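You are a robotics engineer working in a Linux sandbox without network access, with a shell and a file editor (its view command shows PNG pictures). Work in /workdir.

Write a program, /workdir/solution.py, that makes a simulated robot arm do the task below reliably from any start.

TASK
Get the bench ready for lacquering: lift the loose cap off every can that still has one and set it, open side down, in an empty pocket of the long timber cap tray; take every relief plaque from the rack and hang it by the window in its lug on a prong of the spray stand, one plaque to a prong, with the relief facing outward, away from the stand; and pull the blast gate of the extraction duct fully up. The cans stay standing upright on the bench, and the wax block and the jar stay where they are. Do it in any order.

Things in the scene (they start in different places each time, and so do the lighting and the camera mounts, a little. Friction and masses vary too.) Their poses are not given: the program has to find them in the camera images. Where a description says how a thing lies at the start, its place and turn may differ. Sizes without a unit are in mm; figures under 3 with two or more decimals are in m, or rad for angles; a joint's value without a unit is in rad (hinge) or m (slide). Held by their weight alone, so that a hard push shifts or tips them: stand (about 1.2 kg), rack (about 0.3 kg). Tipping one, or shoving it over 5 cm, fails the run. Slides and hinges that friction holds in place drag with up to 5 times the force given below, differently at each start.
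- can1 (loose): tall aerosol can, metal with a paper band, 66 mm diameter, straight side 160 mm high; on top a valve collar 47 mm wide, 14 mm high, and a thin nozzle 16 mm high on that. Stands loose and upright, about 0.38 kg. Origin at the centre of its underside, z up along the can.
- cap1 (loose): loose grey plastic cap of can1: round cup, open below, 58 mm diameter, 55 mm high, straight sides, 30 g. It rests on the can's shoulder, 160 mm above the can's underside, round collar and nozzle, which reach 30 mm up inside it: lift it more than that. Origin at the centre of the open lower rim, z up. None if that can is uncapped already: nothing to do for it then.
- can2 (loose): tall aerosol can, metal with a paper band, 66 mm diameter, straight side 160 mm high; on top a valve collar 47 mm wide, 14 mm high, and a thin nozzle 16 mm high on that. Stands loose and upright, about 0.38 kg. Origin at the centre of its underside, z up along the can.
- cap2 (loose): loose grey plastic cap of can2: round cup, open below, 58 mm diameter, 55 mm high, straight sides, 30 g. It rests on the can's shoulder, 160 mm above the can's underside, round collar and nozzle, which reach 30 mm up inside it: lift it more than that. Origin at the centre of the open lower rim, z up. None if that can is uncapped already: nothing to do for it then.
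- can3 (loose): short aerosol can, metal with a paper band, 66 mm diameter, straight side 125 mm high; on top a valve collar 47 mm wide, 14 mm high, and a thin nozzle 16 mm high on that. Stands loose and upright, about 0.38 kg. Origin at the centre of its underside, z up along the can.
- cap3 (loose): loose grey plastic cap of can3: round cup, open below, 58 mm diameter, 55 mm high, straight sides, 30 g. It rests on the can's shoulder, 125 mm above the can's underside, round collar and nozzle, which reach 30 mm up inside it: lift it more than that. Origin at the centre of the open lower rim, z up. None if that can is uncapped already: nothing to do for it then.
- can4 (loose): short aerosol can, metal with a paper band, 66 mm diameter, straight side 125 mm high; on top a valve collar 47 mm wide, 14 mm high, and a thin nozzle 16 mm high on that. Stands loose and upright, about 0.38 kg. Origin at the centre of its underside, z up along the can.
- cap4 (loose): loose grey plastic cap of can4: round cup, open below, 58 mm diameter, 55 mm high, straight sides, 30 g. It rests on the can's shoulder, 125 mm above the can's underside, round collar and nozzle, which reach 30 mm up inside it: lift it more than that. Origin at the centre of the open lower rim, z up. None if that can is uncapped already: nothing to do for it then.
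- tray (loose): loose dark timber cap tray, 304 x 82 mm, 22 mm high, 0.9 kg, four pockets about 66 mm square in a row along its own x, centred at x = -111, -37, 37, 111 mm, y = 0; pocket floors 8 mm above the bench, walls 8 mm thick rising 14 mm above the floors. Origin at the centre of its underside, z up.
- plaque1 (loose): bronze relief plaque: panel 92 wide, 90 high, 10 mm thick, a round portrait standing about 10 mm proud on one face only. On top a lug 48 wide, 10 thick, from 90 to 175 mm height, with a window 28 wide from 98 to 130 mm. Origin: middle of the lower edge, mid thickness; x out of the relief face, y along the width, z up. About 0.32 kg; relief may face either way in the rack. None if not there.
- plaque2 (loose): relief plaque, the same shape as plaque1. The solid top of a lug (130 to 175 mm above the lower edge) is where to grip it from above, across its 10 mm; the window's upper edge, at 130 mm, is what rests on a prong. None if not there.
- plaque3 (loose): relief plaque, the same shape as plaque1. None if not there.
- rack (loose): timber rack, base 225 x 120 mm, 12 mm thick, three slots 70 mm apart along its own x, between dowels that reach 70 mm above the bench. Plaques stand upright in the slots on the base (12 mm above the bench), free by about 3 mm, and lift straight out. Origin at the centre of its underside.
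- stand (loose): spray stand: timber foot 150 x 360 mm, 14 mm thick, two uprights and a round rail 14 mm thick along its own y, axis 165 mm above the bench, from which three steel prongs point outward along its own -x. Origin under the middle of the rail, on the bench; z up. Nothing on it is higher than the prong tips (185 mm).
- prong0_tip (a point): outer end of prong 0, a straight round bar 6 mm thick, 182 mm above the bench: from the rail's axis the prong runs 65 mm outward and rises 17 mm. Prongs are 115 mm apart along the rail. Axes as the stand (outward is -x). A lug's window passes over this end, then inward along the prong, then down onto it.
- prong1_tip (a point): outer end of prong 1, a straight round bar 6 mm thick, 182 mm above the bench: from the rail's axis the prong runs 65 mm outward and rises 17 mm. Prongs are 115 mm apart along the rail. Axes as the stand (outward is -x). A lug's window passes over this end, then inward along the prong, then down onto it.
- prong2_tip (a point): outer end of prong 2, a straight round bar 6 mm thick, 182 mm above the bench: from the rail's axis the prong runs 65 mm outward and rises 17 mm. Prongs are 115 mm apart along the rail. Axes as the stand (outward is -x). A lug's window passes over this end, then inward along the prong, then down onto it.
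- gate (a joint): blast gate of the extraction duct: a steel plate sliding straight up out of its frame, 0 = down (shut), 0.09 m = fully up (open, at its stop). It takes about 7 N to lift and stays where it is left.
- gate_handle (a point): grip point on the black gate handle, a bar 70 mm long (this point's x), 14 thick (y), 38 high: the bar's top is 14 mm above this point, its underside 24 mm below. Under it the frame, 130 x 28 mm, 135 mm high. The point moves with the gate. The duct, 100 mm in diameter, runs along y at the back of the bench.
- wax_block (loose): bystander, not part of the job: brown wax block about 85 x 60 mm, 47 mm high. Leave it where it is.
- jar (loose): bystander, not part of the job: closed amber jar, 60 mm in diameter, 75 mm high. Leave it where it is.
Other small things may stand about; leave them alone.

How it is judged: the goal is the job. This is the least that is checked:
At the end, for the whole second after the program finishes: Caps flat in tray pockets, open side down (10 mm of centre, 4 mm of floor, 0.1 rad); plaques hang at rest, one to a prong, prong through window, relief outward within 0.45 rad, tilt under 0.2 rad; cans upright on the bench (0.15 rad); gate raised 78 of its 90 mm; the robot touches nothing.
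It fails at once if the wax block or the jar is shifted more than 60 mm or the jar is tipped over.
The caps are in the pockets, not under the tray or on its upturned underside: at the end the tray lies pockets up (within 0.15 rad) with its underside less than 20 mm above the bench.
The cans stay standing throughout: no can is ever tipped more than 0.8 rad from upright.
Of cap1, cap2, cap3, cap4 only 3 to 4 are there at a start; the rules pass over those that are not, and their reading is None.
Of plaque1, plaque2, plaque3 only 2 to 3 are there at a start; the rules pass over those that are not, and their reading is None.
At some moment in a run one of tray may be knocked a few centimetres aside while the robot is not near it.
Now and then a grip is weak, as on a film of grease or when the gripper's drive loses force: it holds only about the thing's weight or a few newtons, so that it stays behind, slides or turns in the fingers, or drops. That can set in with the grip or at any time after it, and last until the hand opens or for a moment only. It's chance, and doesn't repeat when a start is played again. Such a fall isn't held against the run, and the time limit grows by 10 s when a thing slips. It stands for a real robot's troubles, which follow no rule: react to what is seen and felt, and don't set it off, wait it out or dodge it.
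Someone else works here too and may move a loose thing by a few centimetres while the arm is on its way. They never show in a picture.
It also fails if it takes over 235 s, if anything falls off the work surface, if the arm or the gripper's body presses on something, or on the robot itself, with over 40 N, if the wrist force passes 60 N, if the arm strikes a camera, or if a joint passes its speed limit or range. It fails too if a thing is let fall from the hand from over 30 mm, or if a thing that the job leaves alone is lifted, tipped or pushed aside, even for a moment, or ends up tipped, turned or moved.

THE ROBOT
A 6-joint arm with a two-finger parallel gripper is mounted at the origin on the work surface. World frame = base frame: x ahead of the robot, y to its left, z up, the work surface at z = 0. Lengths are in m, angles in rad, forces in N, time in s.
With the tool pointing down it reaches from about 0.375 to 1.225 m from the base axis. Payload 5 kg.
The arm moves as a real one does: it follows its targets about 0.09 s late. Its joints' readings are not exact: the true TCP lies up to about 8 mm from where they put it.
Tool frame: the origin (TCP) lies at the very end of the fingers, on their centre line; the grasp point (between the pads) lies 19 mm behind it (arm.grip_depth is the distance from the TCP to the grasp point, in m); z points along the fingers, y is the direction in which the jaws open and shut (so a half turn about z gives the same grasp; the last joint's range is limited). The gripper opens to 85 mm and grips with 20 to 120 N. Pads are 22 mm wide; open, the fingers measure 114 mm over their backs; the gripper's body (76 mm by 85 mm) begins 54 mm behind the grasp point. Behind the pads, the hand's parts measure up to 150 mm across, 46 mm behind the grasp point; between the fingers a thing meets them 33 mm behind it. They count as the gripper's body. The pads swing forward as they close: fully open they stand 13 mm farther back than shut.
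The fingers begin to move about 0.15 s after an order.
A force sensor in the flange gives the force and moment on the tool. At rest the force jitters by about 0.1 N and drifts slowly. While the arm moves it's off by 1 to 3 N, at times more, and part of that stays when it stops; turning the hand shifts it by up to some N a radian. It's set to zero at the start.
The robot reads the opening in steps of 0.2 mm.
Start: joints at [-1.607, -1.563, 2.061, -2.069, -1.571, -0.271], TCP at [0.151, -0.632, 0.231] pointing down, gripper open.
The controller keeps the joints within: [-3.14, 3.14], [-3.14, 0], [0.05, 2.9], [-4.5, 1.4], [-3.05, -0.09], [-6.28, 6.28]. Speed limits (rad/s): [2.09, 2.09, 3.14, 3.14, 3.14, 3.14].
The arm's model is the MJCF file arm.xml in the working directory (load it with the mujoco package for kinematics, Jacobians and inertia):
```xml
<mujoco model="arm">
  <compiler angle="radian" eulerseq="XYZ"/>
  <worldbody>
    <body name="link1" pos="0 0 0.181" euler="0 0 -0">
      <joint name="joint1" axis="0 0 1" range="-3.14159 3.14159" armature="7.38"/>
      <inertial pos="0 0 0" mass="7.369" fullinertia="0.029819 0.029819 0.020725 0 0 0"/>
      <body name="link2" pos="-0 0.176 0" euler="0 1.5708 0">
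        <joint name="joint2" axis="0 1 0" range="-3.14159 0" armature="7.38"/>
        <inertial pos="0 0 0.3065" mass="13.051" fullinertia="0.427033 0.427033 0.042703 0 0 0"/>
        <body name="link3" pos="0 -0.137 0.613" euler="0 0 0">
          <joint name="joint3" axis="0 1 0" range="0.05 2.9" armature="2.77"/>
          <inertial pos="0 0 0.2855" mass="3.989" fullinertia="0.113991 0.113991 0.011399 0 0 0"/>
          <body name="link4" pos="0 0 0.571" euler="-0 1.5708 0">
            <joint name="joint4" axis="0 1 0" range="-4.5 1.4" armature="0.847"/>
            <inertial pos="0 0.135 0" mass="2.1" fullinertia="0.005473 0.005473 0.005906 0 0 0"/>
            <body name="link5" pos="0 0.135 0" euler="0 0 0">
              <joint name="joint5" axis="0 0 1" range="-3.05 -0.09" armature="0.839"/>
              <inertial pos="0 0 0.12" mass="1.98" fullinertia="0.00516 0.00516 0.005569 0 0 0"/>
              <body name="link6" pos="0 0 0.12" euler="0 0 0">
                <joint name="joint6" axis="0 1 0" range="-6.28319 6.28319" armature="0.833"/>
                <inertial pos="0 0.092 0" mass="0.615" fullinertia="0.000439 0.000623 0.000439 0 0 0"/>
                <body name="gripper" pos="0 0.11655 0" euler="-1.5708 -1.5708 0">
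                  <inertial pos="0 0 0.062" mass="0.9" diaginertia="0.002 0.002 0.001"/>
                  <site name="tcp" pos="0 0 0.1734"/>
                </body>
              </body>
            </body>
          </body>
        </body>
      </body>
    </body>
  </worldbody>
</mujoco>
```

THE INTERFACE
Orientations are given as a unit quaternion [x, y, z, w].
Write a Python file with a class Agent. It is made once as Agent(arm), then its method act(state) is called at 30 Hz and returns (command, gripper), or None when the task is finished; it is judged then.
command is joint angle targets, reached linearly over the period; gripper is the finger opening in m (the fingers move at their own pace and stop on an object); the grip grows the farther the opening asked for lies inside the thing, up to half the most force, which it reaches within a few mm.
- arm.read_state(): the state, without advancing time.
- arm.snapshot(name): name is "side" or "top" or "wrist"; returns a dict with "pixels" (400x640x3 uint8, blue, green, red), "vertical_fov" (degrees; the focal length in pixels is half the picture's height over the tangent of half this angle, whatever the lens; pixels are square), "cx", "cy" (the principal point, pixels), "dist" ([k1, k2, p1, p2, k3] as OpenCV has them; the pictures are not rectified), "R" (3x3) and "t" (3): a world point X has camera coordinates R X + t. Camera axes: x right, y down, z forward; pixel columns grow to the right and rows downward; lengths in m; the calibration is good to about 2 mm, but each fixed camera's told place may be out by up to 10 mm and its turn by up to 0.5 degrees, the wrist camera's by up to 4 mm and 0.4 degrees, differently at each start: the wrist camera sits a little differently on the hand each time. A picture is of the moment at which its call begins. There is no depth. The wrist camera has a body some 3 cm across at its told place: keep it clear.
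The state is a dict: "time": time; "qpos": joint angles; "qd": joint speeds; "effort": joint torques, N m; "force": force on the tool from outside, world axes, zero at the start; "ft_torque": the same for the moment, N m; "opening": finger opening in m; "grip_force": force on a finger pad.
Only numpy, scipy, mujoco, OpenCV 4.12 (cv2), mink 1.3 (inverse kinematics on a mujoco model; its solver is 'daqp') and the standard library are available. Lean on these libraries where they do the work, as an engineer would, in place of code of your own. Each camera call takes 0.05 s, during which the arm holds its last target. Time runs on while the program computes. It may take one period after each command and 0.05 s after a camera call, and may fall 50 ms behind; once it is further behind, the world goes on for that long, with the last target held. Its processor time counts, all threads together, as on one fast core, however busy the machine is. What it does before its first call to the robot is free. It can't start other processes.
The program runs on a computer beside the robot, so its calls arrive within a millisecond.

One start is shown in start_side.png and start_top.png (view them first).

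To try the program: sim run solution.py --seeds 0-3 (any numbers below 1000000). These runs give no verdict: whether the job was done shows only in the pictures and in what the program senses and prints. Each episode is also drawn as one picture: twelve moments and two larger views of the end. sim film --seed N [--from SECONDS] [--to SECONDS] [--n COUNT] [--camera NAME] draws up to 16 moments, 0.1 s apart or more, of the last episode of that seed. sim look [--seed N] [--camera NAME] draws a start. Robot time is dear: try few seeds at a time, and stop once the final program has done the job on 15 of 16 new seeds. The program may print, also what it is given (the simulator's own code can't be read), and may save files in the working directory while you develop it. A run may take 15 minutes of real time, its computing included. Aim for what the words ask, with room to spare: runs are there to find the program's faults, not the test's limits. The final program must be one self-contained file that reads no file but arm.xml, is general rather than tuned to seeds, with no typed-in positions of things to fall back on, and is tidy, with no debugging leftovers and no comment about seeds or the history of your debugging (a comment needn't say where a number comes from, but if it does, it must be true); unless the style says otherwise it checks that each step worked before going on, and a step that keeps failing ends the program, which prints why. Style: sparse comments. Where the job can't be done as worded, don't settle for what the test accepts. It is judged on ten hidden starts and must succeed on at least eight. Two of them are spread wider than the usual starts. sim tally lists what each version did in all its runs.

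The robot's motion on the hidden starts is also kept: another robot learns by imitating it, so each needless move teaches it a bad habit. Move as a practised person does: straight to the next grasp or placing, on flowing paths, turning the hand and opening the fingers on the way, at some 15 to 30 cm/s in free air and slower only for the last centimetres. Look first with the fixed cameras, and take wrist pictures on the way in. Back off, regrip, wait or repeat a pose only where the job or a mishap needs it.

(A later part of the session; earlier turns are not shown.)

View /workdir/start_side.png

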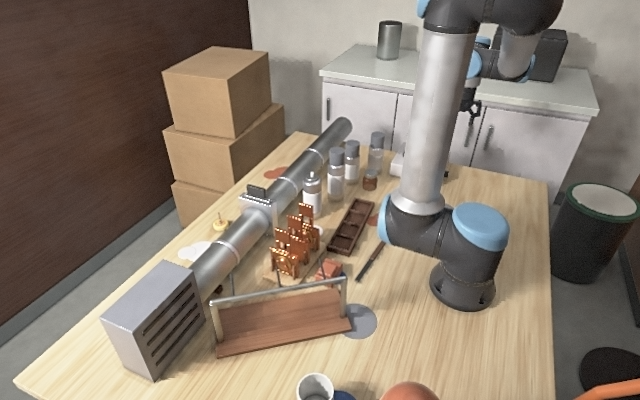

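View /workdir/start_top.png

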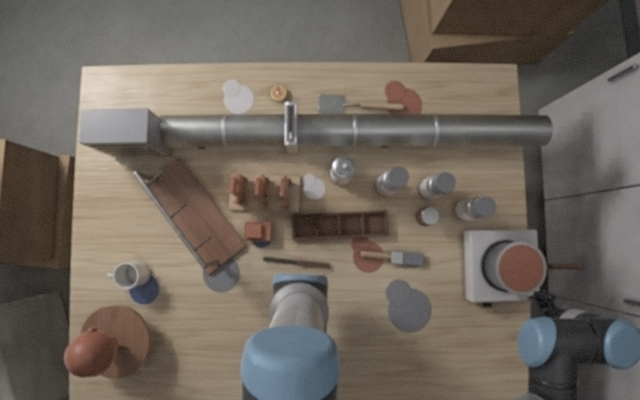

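```bash
cd /workdir && python show.py 6b27 fi 26 33 | cut -c1-110 | head -50; cp v/a.png v/b.png; python show.py 6b27 t 30.3 31.5;  python show.py 1659 fi 44 65 | cut -c1-120 | head -90; python show.py 1659 t 62.8 63.7
```

View /workdir/v/b.png

View /workdir/v/a.png

```text
28 t=26.20 [557.  89. 151.] -3.03
     held PLAQUE [   1.1    1.4 -143.9] tilt [-0.003 -0.016] q0.43
29 t=26.68 [557.  89. 185.] -3.03
     held PLAQUE [   0.    -0.8 -145.1] tilt [-0.    -0.001] q0.39
     held PLAQUE [   4.4   -0.4 -132.2] tilt [0.007 0.   ] q0.66
     PLAQUE 9 [561.2  17.2  12.2] 1.684 q0.65 d [ 0.7 -0.9  0.1] 
30 t=27.30 [547. 117. 232.] -2.43
     held PLAQUE [   4.2   -1.  -132.3] tilt [0.008 0.006] q0.66
     RAIL 13 [452.1 328.6  -0.1] 2.074 q0.39 d [-2.1 -0.9 -0.1] 
     RAIL 13 [443.5 328.4   2.9] 2.087 q0.58 d [ 0.4  1.4 -0.1] 
31 t=29.08 [498. 220. 210.] 0.46
     held PLAQUE [   4.3   -0.7 -132.2] tilt [ 0.008 -0.   ] q0.64
     RAIL 13 [440.5 328.4   0.7] 2.091 q0.93 d [-2.9  0.1 -2.2] 
32 t=31.50 [483. 244. 202.] 0.52
     held PLAQUE [   4.5   -1.  -132.2] tilt [0.008 0.005] q0.44
     held PLAQUE [   5.8   -1.5 -124.8] tilt [0.009 0.008] q0.58
     held PLAQUE [ -14.7   -0.6 -145.6] tilt [0.155 0.003] q0.46
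     held PLAQUE [  23.9   -0.4 -144.2] tilt [-0.139 -0.001] q0.39
     held PLAQUE [ -46.7   -0.7 -158.1] tilt [0.303 0.004] q0.53
     held PLAQUE [  50.3    0.1 -142.6] tilt [-0.286 -0.003] q0.32
     RAIL 13 [440.7 327.9  -0.2] 2.085 q0.91 d [ 0.2 -0.5 -0.9] 
33 t=32.08 [486. 235. 201.] 0.52
     held PLAQUE [   5.7   -2.2 -124.8] tilt [0.009 0.013] q0.58
     held PLAQUE [   5.6   -2.2 -125.3] tilt [0.009 0.013] q0.58
     RAIL 13 [440.3 328.4  -0.8] 2.085 q0.94 d [-0.4  0.5 -0.6] 
30.30 [447.1 306.7 182.2] 0.52 tz178.4 F [-2.   3.3  4.1] o9.6/6.0 g45.6 cpu0 2 place_plaque>feel>until
30.33 [446.6 307.7 181.2] 0.52 tz177.4 F [-2.4  3.5  3. ] o9.6/6.0 g45.2 cpu0 2 place_plaque>feel>until
30.37 [446.2 308.4 180.3] 0.52 tz176.4 F [-5.   3.5 11.9] o9.3/6.0 g62.9 cpu0 2 place_plaque>feel>until
30.40 [446.2 309.1 179.7] 0.52 tz181.3 F [-9.6 -1.1 26.5] o9.3/6.0 g64.7 cpu0 0 run>place_plaque>feel
30.43 [446.3 309.7 179.3] 0.52 tz181.3 F [-11.7  -0.1  32.6] o9.3/6.0 g67.4 cpu1 1 run>place_plaque>until
30.47 [446.5 309.6 179.8] 0.52 tz181.4 F [-4.9  4.1  7.4] o9.3/6.0 g62.9 cpu1 1 run>place_plaque>until
30.50 [446.6 309.2 180.4] 0.52 tz181.6 F [-3.9  5.1  0.5] o9.3/6.0 g61.5 cpu1 1 run>place_plaque>until
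30.53 [446.7 308.9 180.8] 0.52 tz181.9 F [-3.5  3.4 -1.4] o9.3/6.0 g60.1 cpu0 1 run>place_plaque>until
30.57 [446.9 308.4 181.1] 0.52 tz182.4 F [-3.3  3.3 -2.8] o9.3/6.0 g59.8 cpu0 1 run>place_plaque>until
30.60 [447.1 307.8 181.4] 0.52 tz183.1 F [-2.7  3.3 -2.9] o9.3/6.0 g59.8 cpu0 1 run>place_plaque>until
30.63 [447.6 306.8 181.7] 0.52 tz183.8 F [-2.4  3.9 -3.4] o9.3/6.0 g59.8 cpu0 1 run>place_plaque>until
30.67 [448.3 305.5 182.1] 0.52 tz184.6 F [-3.   4.6 -3.5] o9.3/6.0 g59.8 cpu0 1 run>place_plaque>until
30.70 [449.2 303.8 182.6] 0.52 tz185.5 F [-3.6  4.1 -3.8] o9.3/6.0 g59.8 cpu0 1 run>place_plaque>until
30.73 [450.3 301.8 183.3] 0.52 tz186.3 F [-2.8  4.1 -3.3] o9.3/6.0 g59.7 cpu0 1 run>place_plaque>until
30.77 [451.6 299.5 184. ] 0.52 tz187.1 F [-2.1  4.9 -2.8] o9.3/6.0 g59.7 cpu0 1 run>place_plaque>until
30.80 [453.  297.1 184.8] 0.52 tz188.0 F [-2.2  3.  -2.7] o9.3/6.0 g59.7 cpu0 1 run>place_plaque>until
30.83 [454.3 294.7 185.6] 0.52 tz188.8 F [-2.1  3.5 -3.1] o9.3/6.0 g59.6 cpu0 1 run>place_plaque>until
30.87 [455.7 292.2 186.5] 0.52 tz189.7 F [-2.8  2.6 -3.1] o9.3/6.0 g59.6 cpu0 1 run>place_plaque>until
30.90 [457.1 289.7 187.3] 0.52 tz190.5 F [-3.   3.  -2.6] o9.3/6.0 g59.6 cpu0 1 run>place_plaque>until
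30.93 [458.6 287.2 188.1] 0.52 tz191.3 F [-1.7  3.5 -3. ] o9.3/6.0 g59.6 cpu0 1 run>place_plaque>until
30.97 [460.  284.7 189. ] 0.52 tz192.2 F [-3.   3.7 -3.3] o9.3/6.0 g59.6 cpu0 1 run>place_plaque>until
31.00 [461.4 282.2 189.8] 0.52 tz193.0 F [-3.1  3.8 -3.8] o9.3/6.0 g59.6 cpu0 1 run>place_plaque>until
31.03 [462.8 279.6 190.6] 0.52 tz193.8 F [-2.8  4.3 -4.5] o9.3/6.0 g59.6 cpu0 1 run>place_plaque>until
31.07 [464.2 277.1 191.5] 0.52 tz194.7 F [-2.9  3.9 -3.6] o9.3/6.0 g59.6 cpu0 1 run>place_plaque>until
31.10 [465.6 274.6 192.3] 0.52 tz195.5 F [-2.1  3.1 -2.5] o9.3/6.0 g59.6 cpu1 1 run>place_plaque>until
31.13 [467.  272.1 193.2] 0.52 tz196.3 F [-3.   3.3 -2.5] o9.3/6.0 g59.6 cpu0 1 run>place_plaque>until
31.17 [468.4 269.6 194. ] 0.52 tz197.2 F [-4.1  3.8 -3.5] o9.3/6.0 g59.6 cpu0 1 run>place_plaque>until
31.20 [469.9 267.1 194.8] 0.52 tz198.0 F [-3.9  3.8 -3.7] o9.3/6.0 g59.6 cpu1 1 run>place_plaque>until
31.23 [471.3 264.6 195.7] 0.52 tz198.9 F [-3.4  4.5 -3.5] o9.3/6.0 g59.6 cpu0 1 run>place_plaque>until
31.27 [472.7 262.  196.5] 0.52 tz199.7 F [-3.1  3.7 -3.6] o9.3/6.0 g59.6 cpu1 1 run>place_plaque>until
31.30 [474.1 259.6 197.3] 0.52 tz200.5 F [-3.4  3.2 -3.4] o9.3/6.0 g59.6 cpu0 1 run>place_plaque>until
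31.33 [475.5 257.  198.2] 0.52 tz201.4 F [-3.8  3.2 -3.1] o9.3/6.0 g59.6 cpu0 1 run>place_plaque>until
31.37 [476.9 254.5 199. ] 0.52 tz202.2 F [-3.3  3.6 -3.1] o9.3/6.0 g59.6 cpu1 1 run>place_plaque>until
31.40 [478.3 252.  199.9] 0.52 tz203.0 F [-4.6  3.1 -2.7] o9.3/6.0 g59.6 cpu0 1 run>place_plaque>until
31.43 [479.7 249.5 200.7] 0.52 tz203.9 F [-4.3  3.3 -2.4] o9.3/6.0 g59.6 cpu0 1 run>place_plaque>until
31.47 [481.1 247.  201.5] 0.52 tz204.7 F [-3.5  3.3 -2. ] o9.3/6.0 g59.6 cpu0 0 run>place_plaque>until
31.50 [482.5 244.5 202.4] 0.52 tz205.5 F [-3.7  3.8 -3.2] o9.3/6.0 g59.6 cpu23 1 approach>look>check_load
49 t=44.22 [545.  20. 237.] 3.03
     PLAQUE 10 [547.6  17.3  13. ] 1.457 q0.75 d [-1.5  0.7 -0.1] 
50 t=45.17 [547.  17. 159.] 3.03
     PLAQUE 10 [547.8  15.1  13.2] 1.458 q0.65 d [ 0.1 -2.3  0.2] 
51 t=45.52 [547.  17. 158.] 3.03
     held PLAQUE [  -0.4    0.4 -144.6] tilt [0.001 0.001] q0.77
52 t=45.93 [547.  17. 165.] 3.03
     PLAQUE 10 [547.   17.2  13.1] 1.459 q0.76 d [-0.7  0.3 -0.5] 
53 t=46.55 [547.  17. 227.] 3.03
     PLAQUE 10 [545.2  16.8  13. ] 1.459 q0.32 d [-1.8 -0.4 -0.1] [0.   0.01]
     PLAQUE 10 [545.3  28.1  13.2] 1.422 q0.43 d [2.2 0.4 0.2] 
     PLAQUE 10 [547.3  27.7  10. ] 1.356 q0.48 d [ 0.2  0.8 -0. ] 
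54 t=47.27 [547.  18. 229.] 3.03
     PLAQUE 10 [545.4  17.7  13.1] 1.443 q0.35 d [-1.6  0.5  0. ] [0.   0.01]
     PLAQUE 10 [544.7  28.4  13. ] 1.427 q0.43 d [ 1.6  0.7 -0.1] 
     PLAQUE 10 [547.1  27.6  13.3] 1.366 q0.48 d [0.  0.6 0.2] 
55 t=48.20 [547.  18. 276.] 3.03
     PLAQUE 10 [545.6  19.   13.2] 1.414 q0.46 d [-1.3  1.8  0.1] [0.   0.01]
     PLAQUE 10 [554.4  26.8  13.3] 1.432 q0.39 d [1.3 0.2 0.2] 
     PLAQUE 10 [552.   34.3  15.9] 1.547 q0.39 d [ 0.1 -0.3 -0.1] 
56 t=48.92 [547.  18. 233.] 3.03
     PLAQUE 10 [545.2  17.3  13.1] 1.449 q0.31 d [-1.8  0.   0. ] [0.   0.01]
     PLAQUE 10 [544.9  29.3  13.2] 1.439 q0.42 d [1.8 1.5 0.1] 
     PLAQUE 10 [546.9  28.    9.7] 1.419 q0.46 d [ 0.7 -0.4 -0.3] 
57 t=50.00 [547.  18. 326.] 3.03
     PLAQUE 10 [549.1  18.3  13.1] 1.416 q0.40 d [2.2 1.  0. ] [0.   0.01]
     PLAQUE 10 [546.7  27.8  12.9] 1.367 q0.44 d [-1.4  0.7 -0.2] 
     PLAQUE 10 [552.6  35.4  16.2] 1.456 q0.45 d [0.1 1.  0.1] 
58 t=50.96 [547.  18. 235.] 3.03
     PLAQUE 10 [545.3  17.7  13.2] 1.446 q0.33 d [-1.7  0.5  0.1] [0.   0.01]
     PLAQUE 10 [553.6  30.5  12.8] 1.459 q0.49 d [ 0.  -1.1 -0.2] 
     PLAQUE 10 [551.9  31.5  15.9] 1.480 q0.47 d [ 0.3 -0.4 -0.1] 
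59 t=52.21 [547.  18. 375.] 3.03
     PLAQUE 10 [546.5  18.5  13.1] 1.423 q0.39 d [-0.5  1.2  0. ] 
     PLAQUE 10 [549.5  27.1  13.1] 1.442 q0.39 d [ 1.4 -0.1  0.1] 
     PLAQUE 10 [552.2  32.9  16. ] 1.529 q0.49 d [ 0.2 -0.8  0. ] 
60 t=53.16 [547.  18. 253.] 3.03
     PLAQUE 10 [545.7  18.5  13.2] 1.439 q0.26 d [-1.3  1.3  0.1] 
     PLAQUE 10 [553.6  27.   13.3] 1.431 q0.42 d [0.5 0.3 0.2] 
     PLAQUE 10 [550.   34.4  16. ] 1.555 q0.27 d [-0.   0.  -0.1] 
61 t=53.58 [547.  18. 232.] 3.03
     PLAQUE 10 [545.4  17.   13.2] 1.461 q0.31 d [-1.6 -0.3  0.1] [0.   0.01]
     PLAQUE 10 [553.1  30.3  13. ] 1.451 q0.50 d [-0.5 -1.3 -0. ] 
     PLAQUE 10 [551.6  31.5  15.9] 1.482 q0.49 d [-0.  -0.4 -0.1] 
62 t=54.29 [547.  18. 229.] 3.03
     PLAQUE 10 [545.4  17.6  13.1] 1.445 q0.34 d [-1.6  0.3  0. ] [0.   0.01]
     PLAQUE 10 [544.6  28.3  13. ] 1.420 q0.38 d [ 1.5  0.6 -0.1] 
     PLAQUE 10 [547.2  28.   13.1] 1.362 q0.52 d [-0.   0.   0.1] 
63 t=55.01 [548.  26. 229.] 2.95
     PLAQUE 10 [546.8  28.   13.2] 1.373 q0.32 d [-0.4  0.   0.1] 
     PLAQUE 10 [553.5  31.7  13. ] 1.484 q0.41 d [ 0.4 -0.1 -0.1] 
     PLAQUE 10 [553.8  34.4  12.7] 1.419 q0.64 d [ 0.3 -0.4 -0.4] [0.   0.01]
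64 t=55.73 [553.  34. 229.] 2.98
     PLAQUE 10 [554.   34.   12.4] 1.386 q0.57 d [ 0.2 -0.4 -0.3] [0.   0.01]
     PLAQUE 10 [553.9  34.3  12.6] 1.338 q0.54 d [ 0.1 -0.1 -0.1] [0.   0.01]
     PLAQUE 10 [551.7  34.8  15.9] 1.340 q0.57 d [-0.2 -0.1  0.2] [0.   0.01]
65 t=56.74 [552.  37. 162.] 2.91
     PLAQUE 10 [552.1  29.   16.2] 1.341 q0.54 d [-0.8 -2.3  0.2] [0.   0.01]
66 t=57.09 [552.  36. 161.] 2.91
     held PLAQUE [  -0.2    0.4 -145. ] tilt [-0.002 -0.013] q0.34
67 t=57.58 [552.  37. 195.] 2.91
     held PLAQUE [   0.4   -0.2 -145.3] tilt [-0.002 -0.011] q0.27
     held PLAQUE [   4.4    1.3 -133.7] tilt [ 0.   -0.02] q0.55
     held PLAQUE [ -22.5    1.3 -130.1] tilt [ 0.15 -0.02] q0.37
     held PLAQUE [  20.7    1.2 -129.4] tilt [-0.158 -0.02 ] q0.35
     held PLAQUE [ -48.3   -0.  -123.6] tilt [ 0.294 -0.011] q0.41
     held PLAQUE [  46.6    1.  -128.5] tilt [-0.303 -0.019] q0.42
68 t=59.52 [593. 172. 288.] -0.55
     held PLAQUE [   4.4    1.8 -133.7] tilt [ 0.001 -0.022] q0.56
     held PLAQUE [   4.4    1.8 -135.6] tilt [-0.003 -0.021] q0.55
     RAIL 13 [468.6 305.6   4. ] 1.977 q0.00 d [0. 0. 0.] 
     RAIL 13 [526.6 281.2   4. ] 1.881 q0.24 d [-0.3 -0.9  0.1] 
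69 t=60.64 [617. 250. 241.] 0.41
     held PLAQUE [   4.3    1.6 -133.7] tilt [-0.001 -0.022] q0.40
     held PLAQUE [  -1.7    2.7 -147.9] tilt [-0.003 -0.023] q0.51
     held PLAQUE [ -12.     1.2 -119.3] tilt [ 0.145 -0.016] q0.52
     held PLAQUE [  19.9    1.9 -130.1] tilt [-0.143 -0.024] q0.40
     held PLAQUE [ -38.7    1.1 -114.5] tilt [ 0.296 -0.023] q0.27
     held PLAQUE [  45.4    2.2 -133. ] tilt [-0.302 -0.023] q0.34
     RAIL 13 [466.3 307.7   3.4] 1.981 q0.75 d [-2.3  2.1 -0.6] 
70 t=61.79 [610. 250. 215.] 0.41
     held PLAQUE [ -12.     0.4 -119.3] tilt [ 0.144 -0.015] q0.32
     held PLAQUE [ -21.4    1.1 -130.6] tilt [ 0.151 -0.01 ] q0.60
     RAIL 13 [466.  308.4   2.6] 1.980 q0.90 d [-0.2  0.7 -0.8] 
71 t=64.04 [610. 268. 213.] 0.41
     held PLAQUE [ -21.5    1.2 -130.6] tilt [ 0.151 -0.01 ] q0.53
     held PLAQUE [ -23.1    1.9 -140.2] tilt [ 0.138 -0.009] q0.60
     RAIL 13 [465.7 308.5   1.8] 1.979 q0.94 d [-0.4  0.1 -0.8] 
62.81 [589.1 318.1 198.7] 0.41 tz195.5 F [ 2.1 -3.1  3.5] o9.1/6.0 g59.9 cpu0 2 place_plaque>feel>until
62.84 [588.  320.8 198. ] 0.41 tz194.7 F [ 2.8 -2.1  4.8] o9.1/6.0 g60.0 cpu0 2 place_plaque>feel>until
62.88 [586.9 323.4 197.2] 0.41 tz193.8 F [ 2.2 -1.7  4.8] o9.1/6.0 g60.0 cpu0 2 place_plaque>feel>until
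62.91 [585.7 326.  196.4] 0.41 tz192.9 F [ 2.1 -1.5  5.5] o9.1/6.0 g60.1 cpu0 2 place_plaque>feel>until
62.94 [584.8 328.4 195.7] 0.41 tz192.0 F [ 1.8 -1.8  6.3] o9.1/6.0 g60.4 cpu0 2 place_plaque>feel>until
62.98 [583.9 330.6 195. ] 0.41 tz191.0 F [ 0.7 -2.3  9.5] o9.1/6.0 g60.8 cpu1 2 place_plaque>feel>until
63.01 [583.3 332.4 194.3] 0.41 tz195.9 F [ 0.  -2.2 14.3] o9.1/6.0 g61.5 cpu0 0 run>place_plaque>feel
63.04 [582.9 333.8 193.8] 0.41 tz195.9 F [-0.6  0.1 15.7] o9.1/6.0 g62.0 cpu0 1 run>place_plaque>until
63.08 [583.  333.7 194.1] 0.41 tz196.0 F [-1.5  3.   3.5] o9.1/6.0 g60.1 cpu0 1 run>place_plaque>until
63.11 [583.4 332.7 194.7] 0.41 tz196.1 F [ 1.1 -0.9 -0.4] o9.1/6.0 g59.3 cpu0 1 run>place_plaque>until
63.14 [583.8 331.7 195.3] 0.41 tz196.4 F [ 0.6 -1.6 -1.3] o9.1/6.0 g59.3 cpu0 1 run>place_plaque>until
63.17 [584.2 331.  195.6] 0.41 tz196.9 F [ 1.2 -2.  -1.2] o9.1/6.0 g59.2 cpu0 1 run>place_plaque>until
63.21 [584.5 330.2 195.9] 0.41 tz197.5 F [ 1.2 -0.8 -2.4] o9.1/6.0 g59.2 cpu0 1 run>place_plaque>until
63.24 [584.9 329.1 196.2] 0.41 tz198.2 F [ 1.1 -0.6 -1.8] o9.1/6.0 g59.3 cpu0 1 run>place_plaque>until
63.27 [585.5 327.7 196.6] 0.41 tz198.9 F [ 0.7  0.6 -2.2] o9.1/6.0 g59.3 cpu0 1 run>place_plaque>until
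63.31 [586.2 325.9 197.1] 0.41 tz199.6 F [ 0.9 -1.2 -1.8] o9.1/6.0 g59.3 cpu0 1 run>place_plaque>until
63.34 [587.1 323.7 197.7] 0.41 tz200.4 F [ 0.2 -0.9 -1.6] o9.1/6.0 g59.3 cpu1 1 run>place_plaque>until
63.38 [588.1 321.3 198.3] 0.41 tz201.1 F [-0.2 -1.6 -1.3] o9.1/6.0 g59.3 cpu0 1 run>place_plaque>until
63.41 [589.2 318.8 199. ] 0.41 tz201.9 F [ 0.4 -1.3 -1.3] o9.1/6.0 g59.3 cpu0 1 run>place_plaque>until
63.44 [590.3 316.2 199.8] 0.41 tz202.6 F [ 0.9 -0.7 -1.8] o9.1/6.0 g59.3 cpu0 1 run>place_plaque>until
63.48 [591.5 313.5 200.6] 0.41 tz203.4 F [ 2.2 -1.2 -2.1] o9.1/6.0 g59.3 cpu0 1 run>place_plaque>until
63.51 [592.6 310.8 201.3] 0.41 tz204.1 F [ 2.7 -2.1 -1.8] o9.1/6.0 g59.3 cpu0 1 run>place_plaque>until
63.54 [593.7 308.1 202.1] 0.41 tz204.9 F [ 2.2 -1.3 -1.9] o9.1/6.0 g59.3 cpu0 1 run>place_plaque>until
63.58 [594.8 305.5 202.8] 0.41 tz205.6 F [ 1.9 -2.1 -1.4] o9.1/6.0 g59.3 cpu1 1 run>place_plaque>until
63.61 [596.  302.8 203.6] 0.41 tz206.4 F [ 1.4 -1.6 -0.8] o9.1/6.0 g59.3 cpu0 1 run>place_plaque>until
63.64 [597.1 300.1 204.3] 0.41 tz207.1 F [ 1.9 -0.4 -1.4] o9.1/6.0 g59.3 cpu1 1 run>place_plaque>until
63.67 [598.2 297.4 205.1] 0.41 tz207.9 F [ 1.7 -0.1 -3. ] o9.1/6.0 g59.1 cpu0 1 run>place_plaque>until
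```

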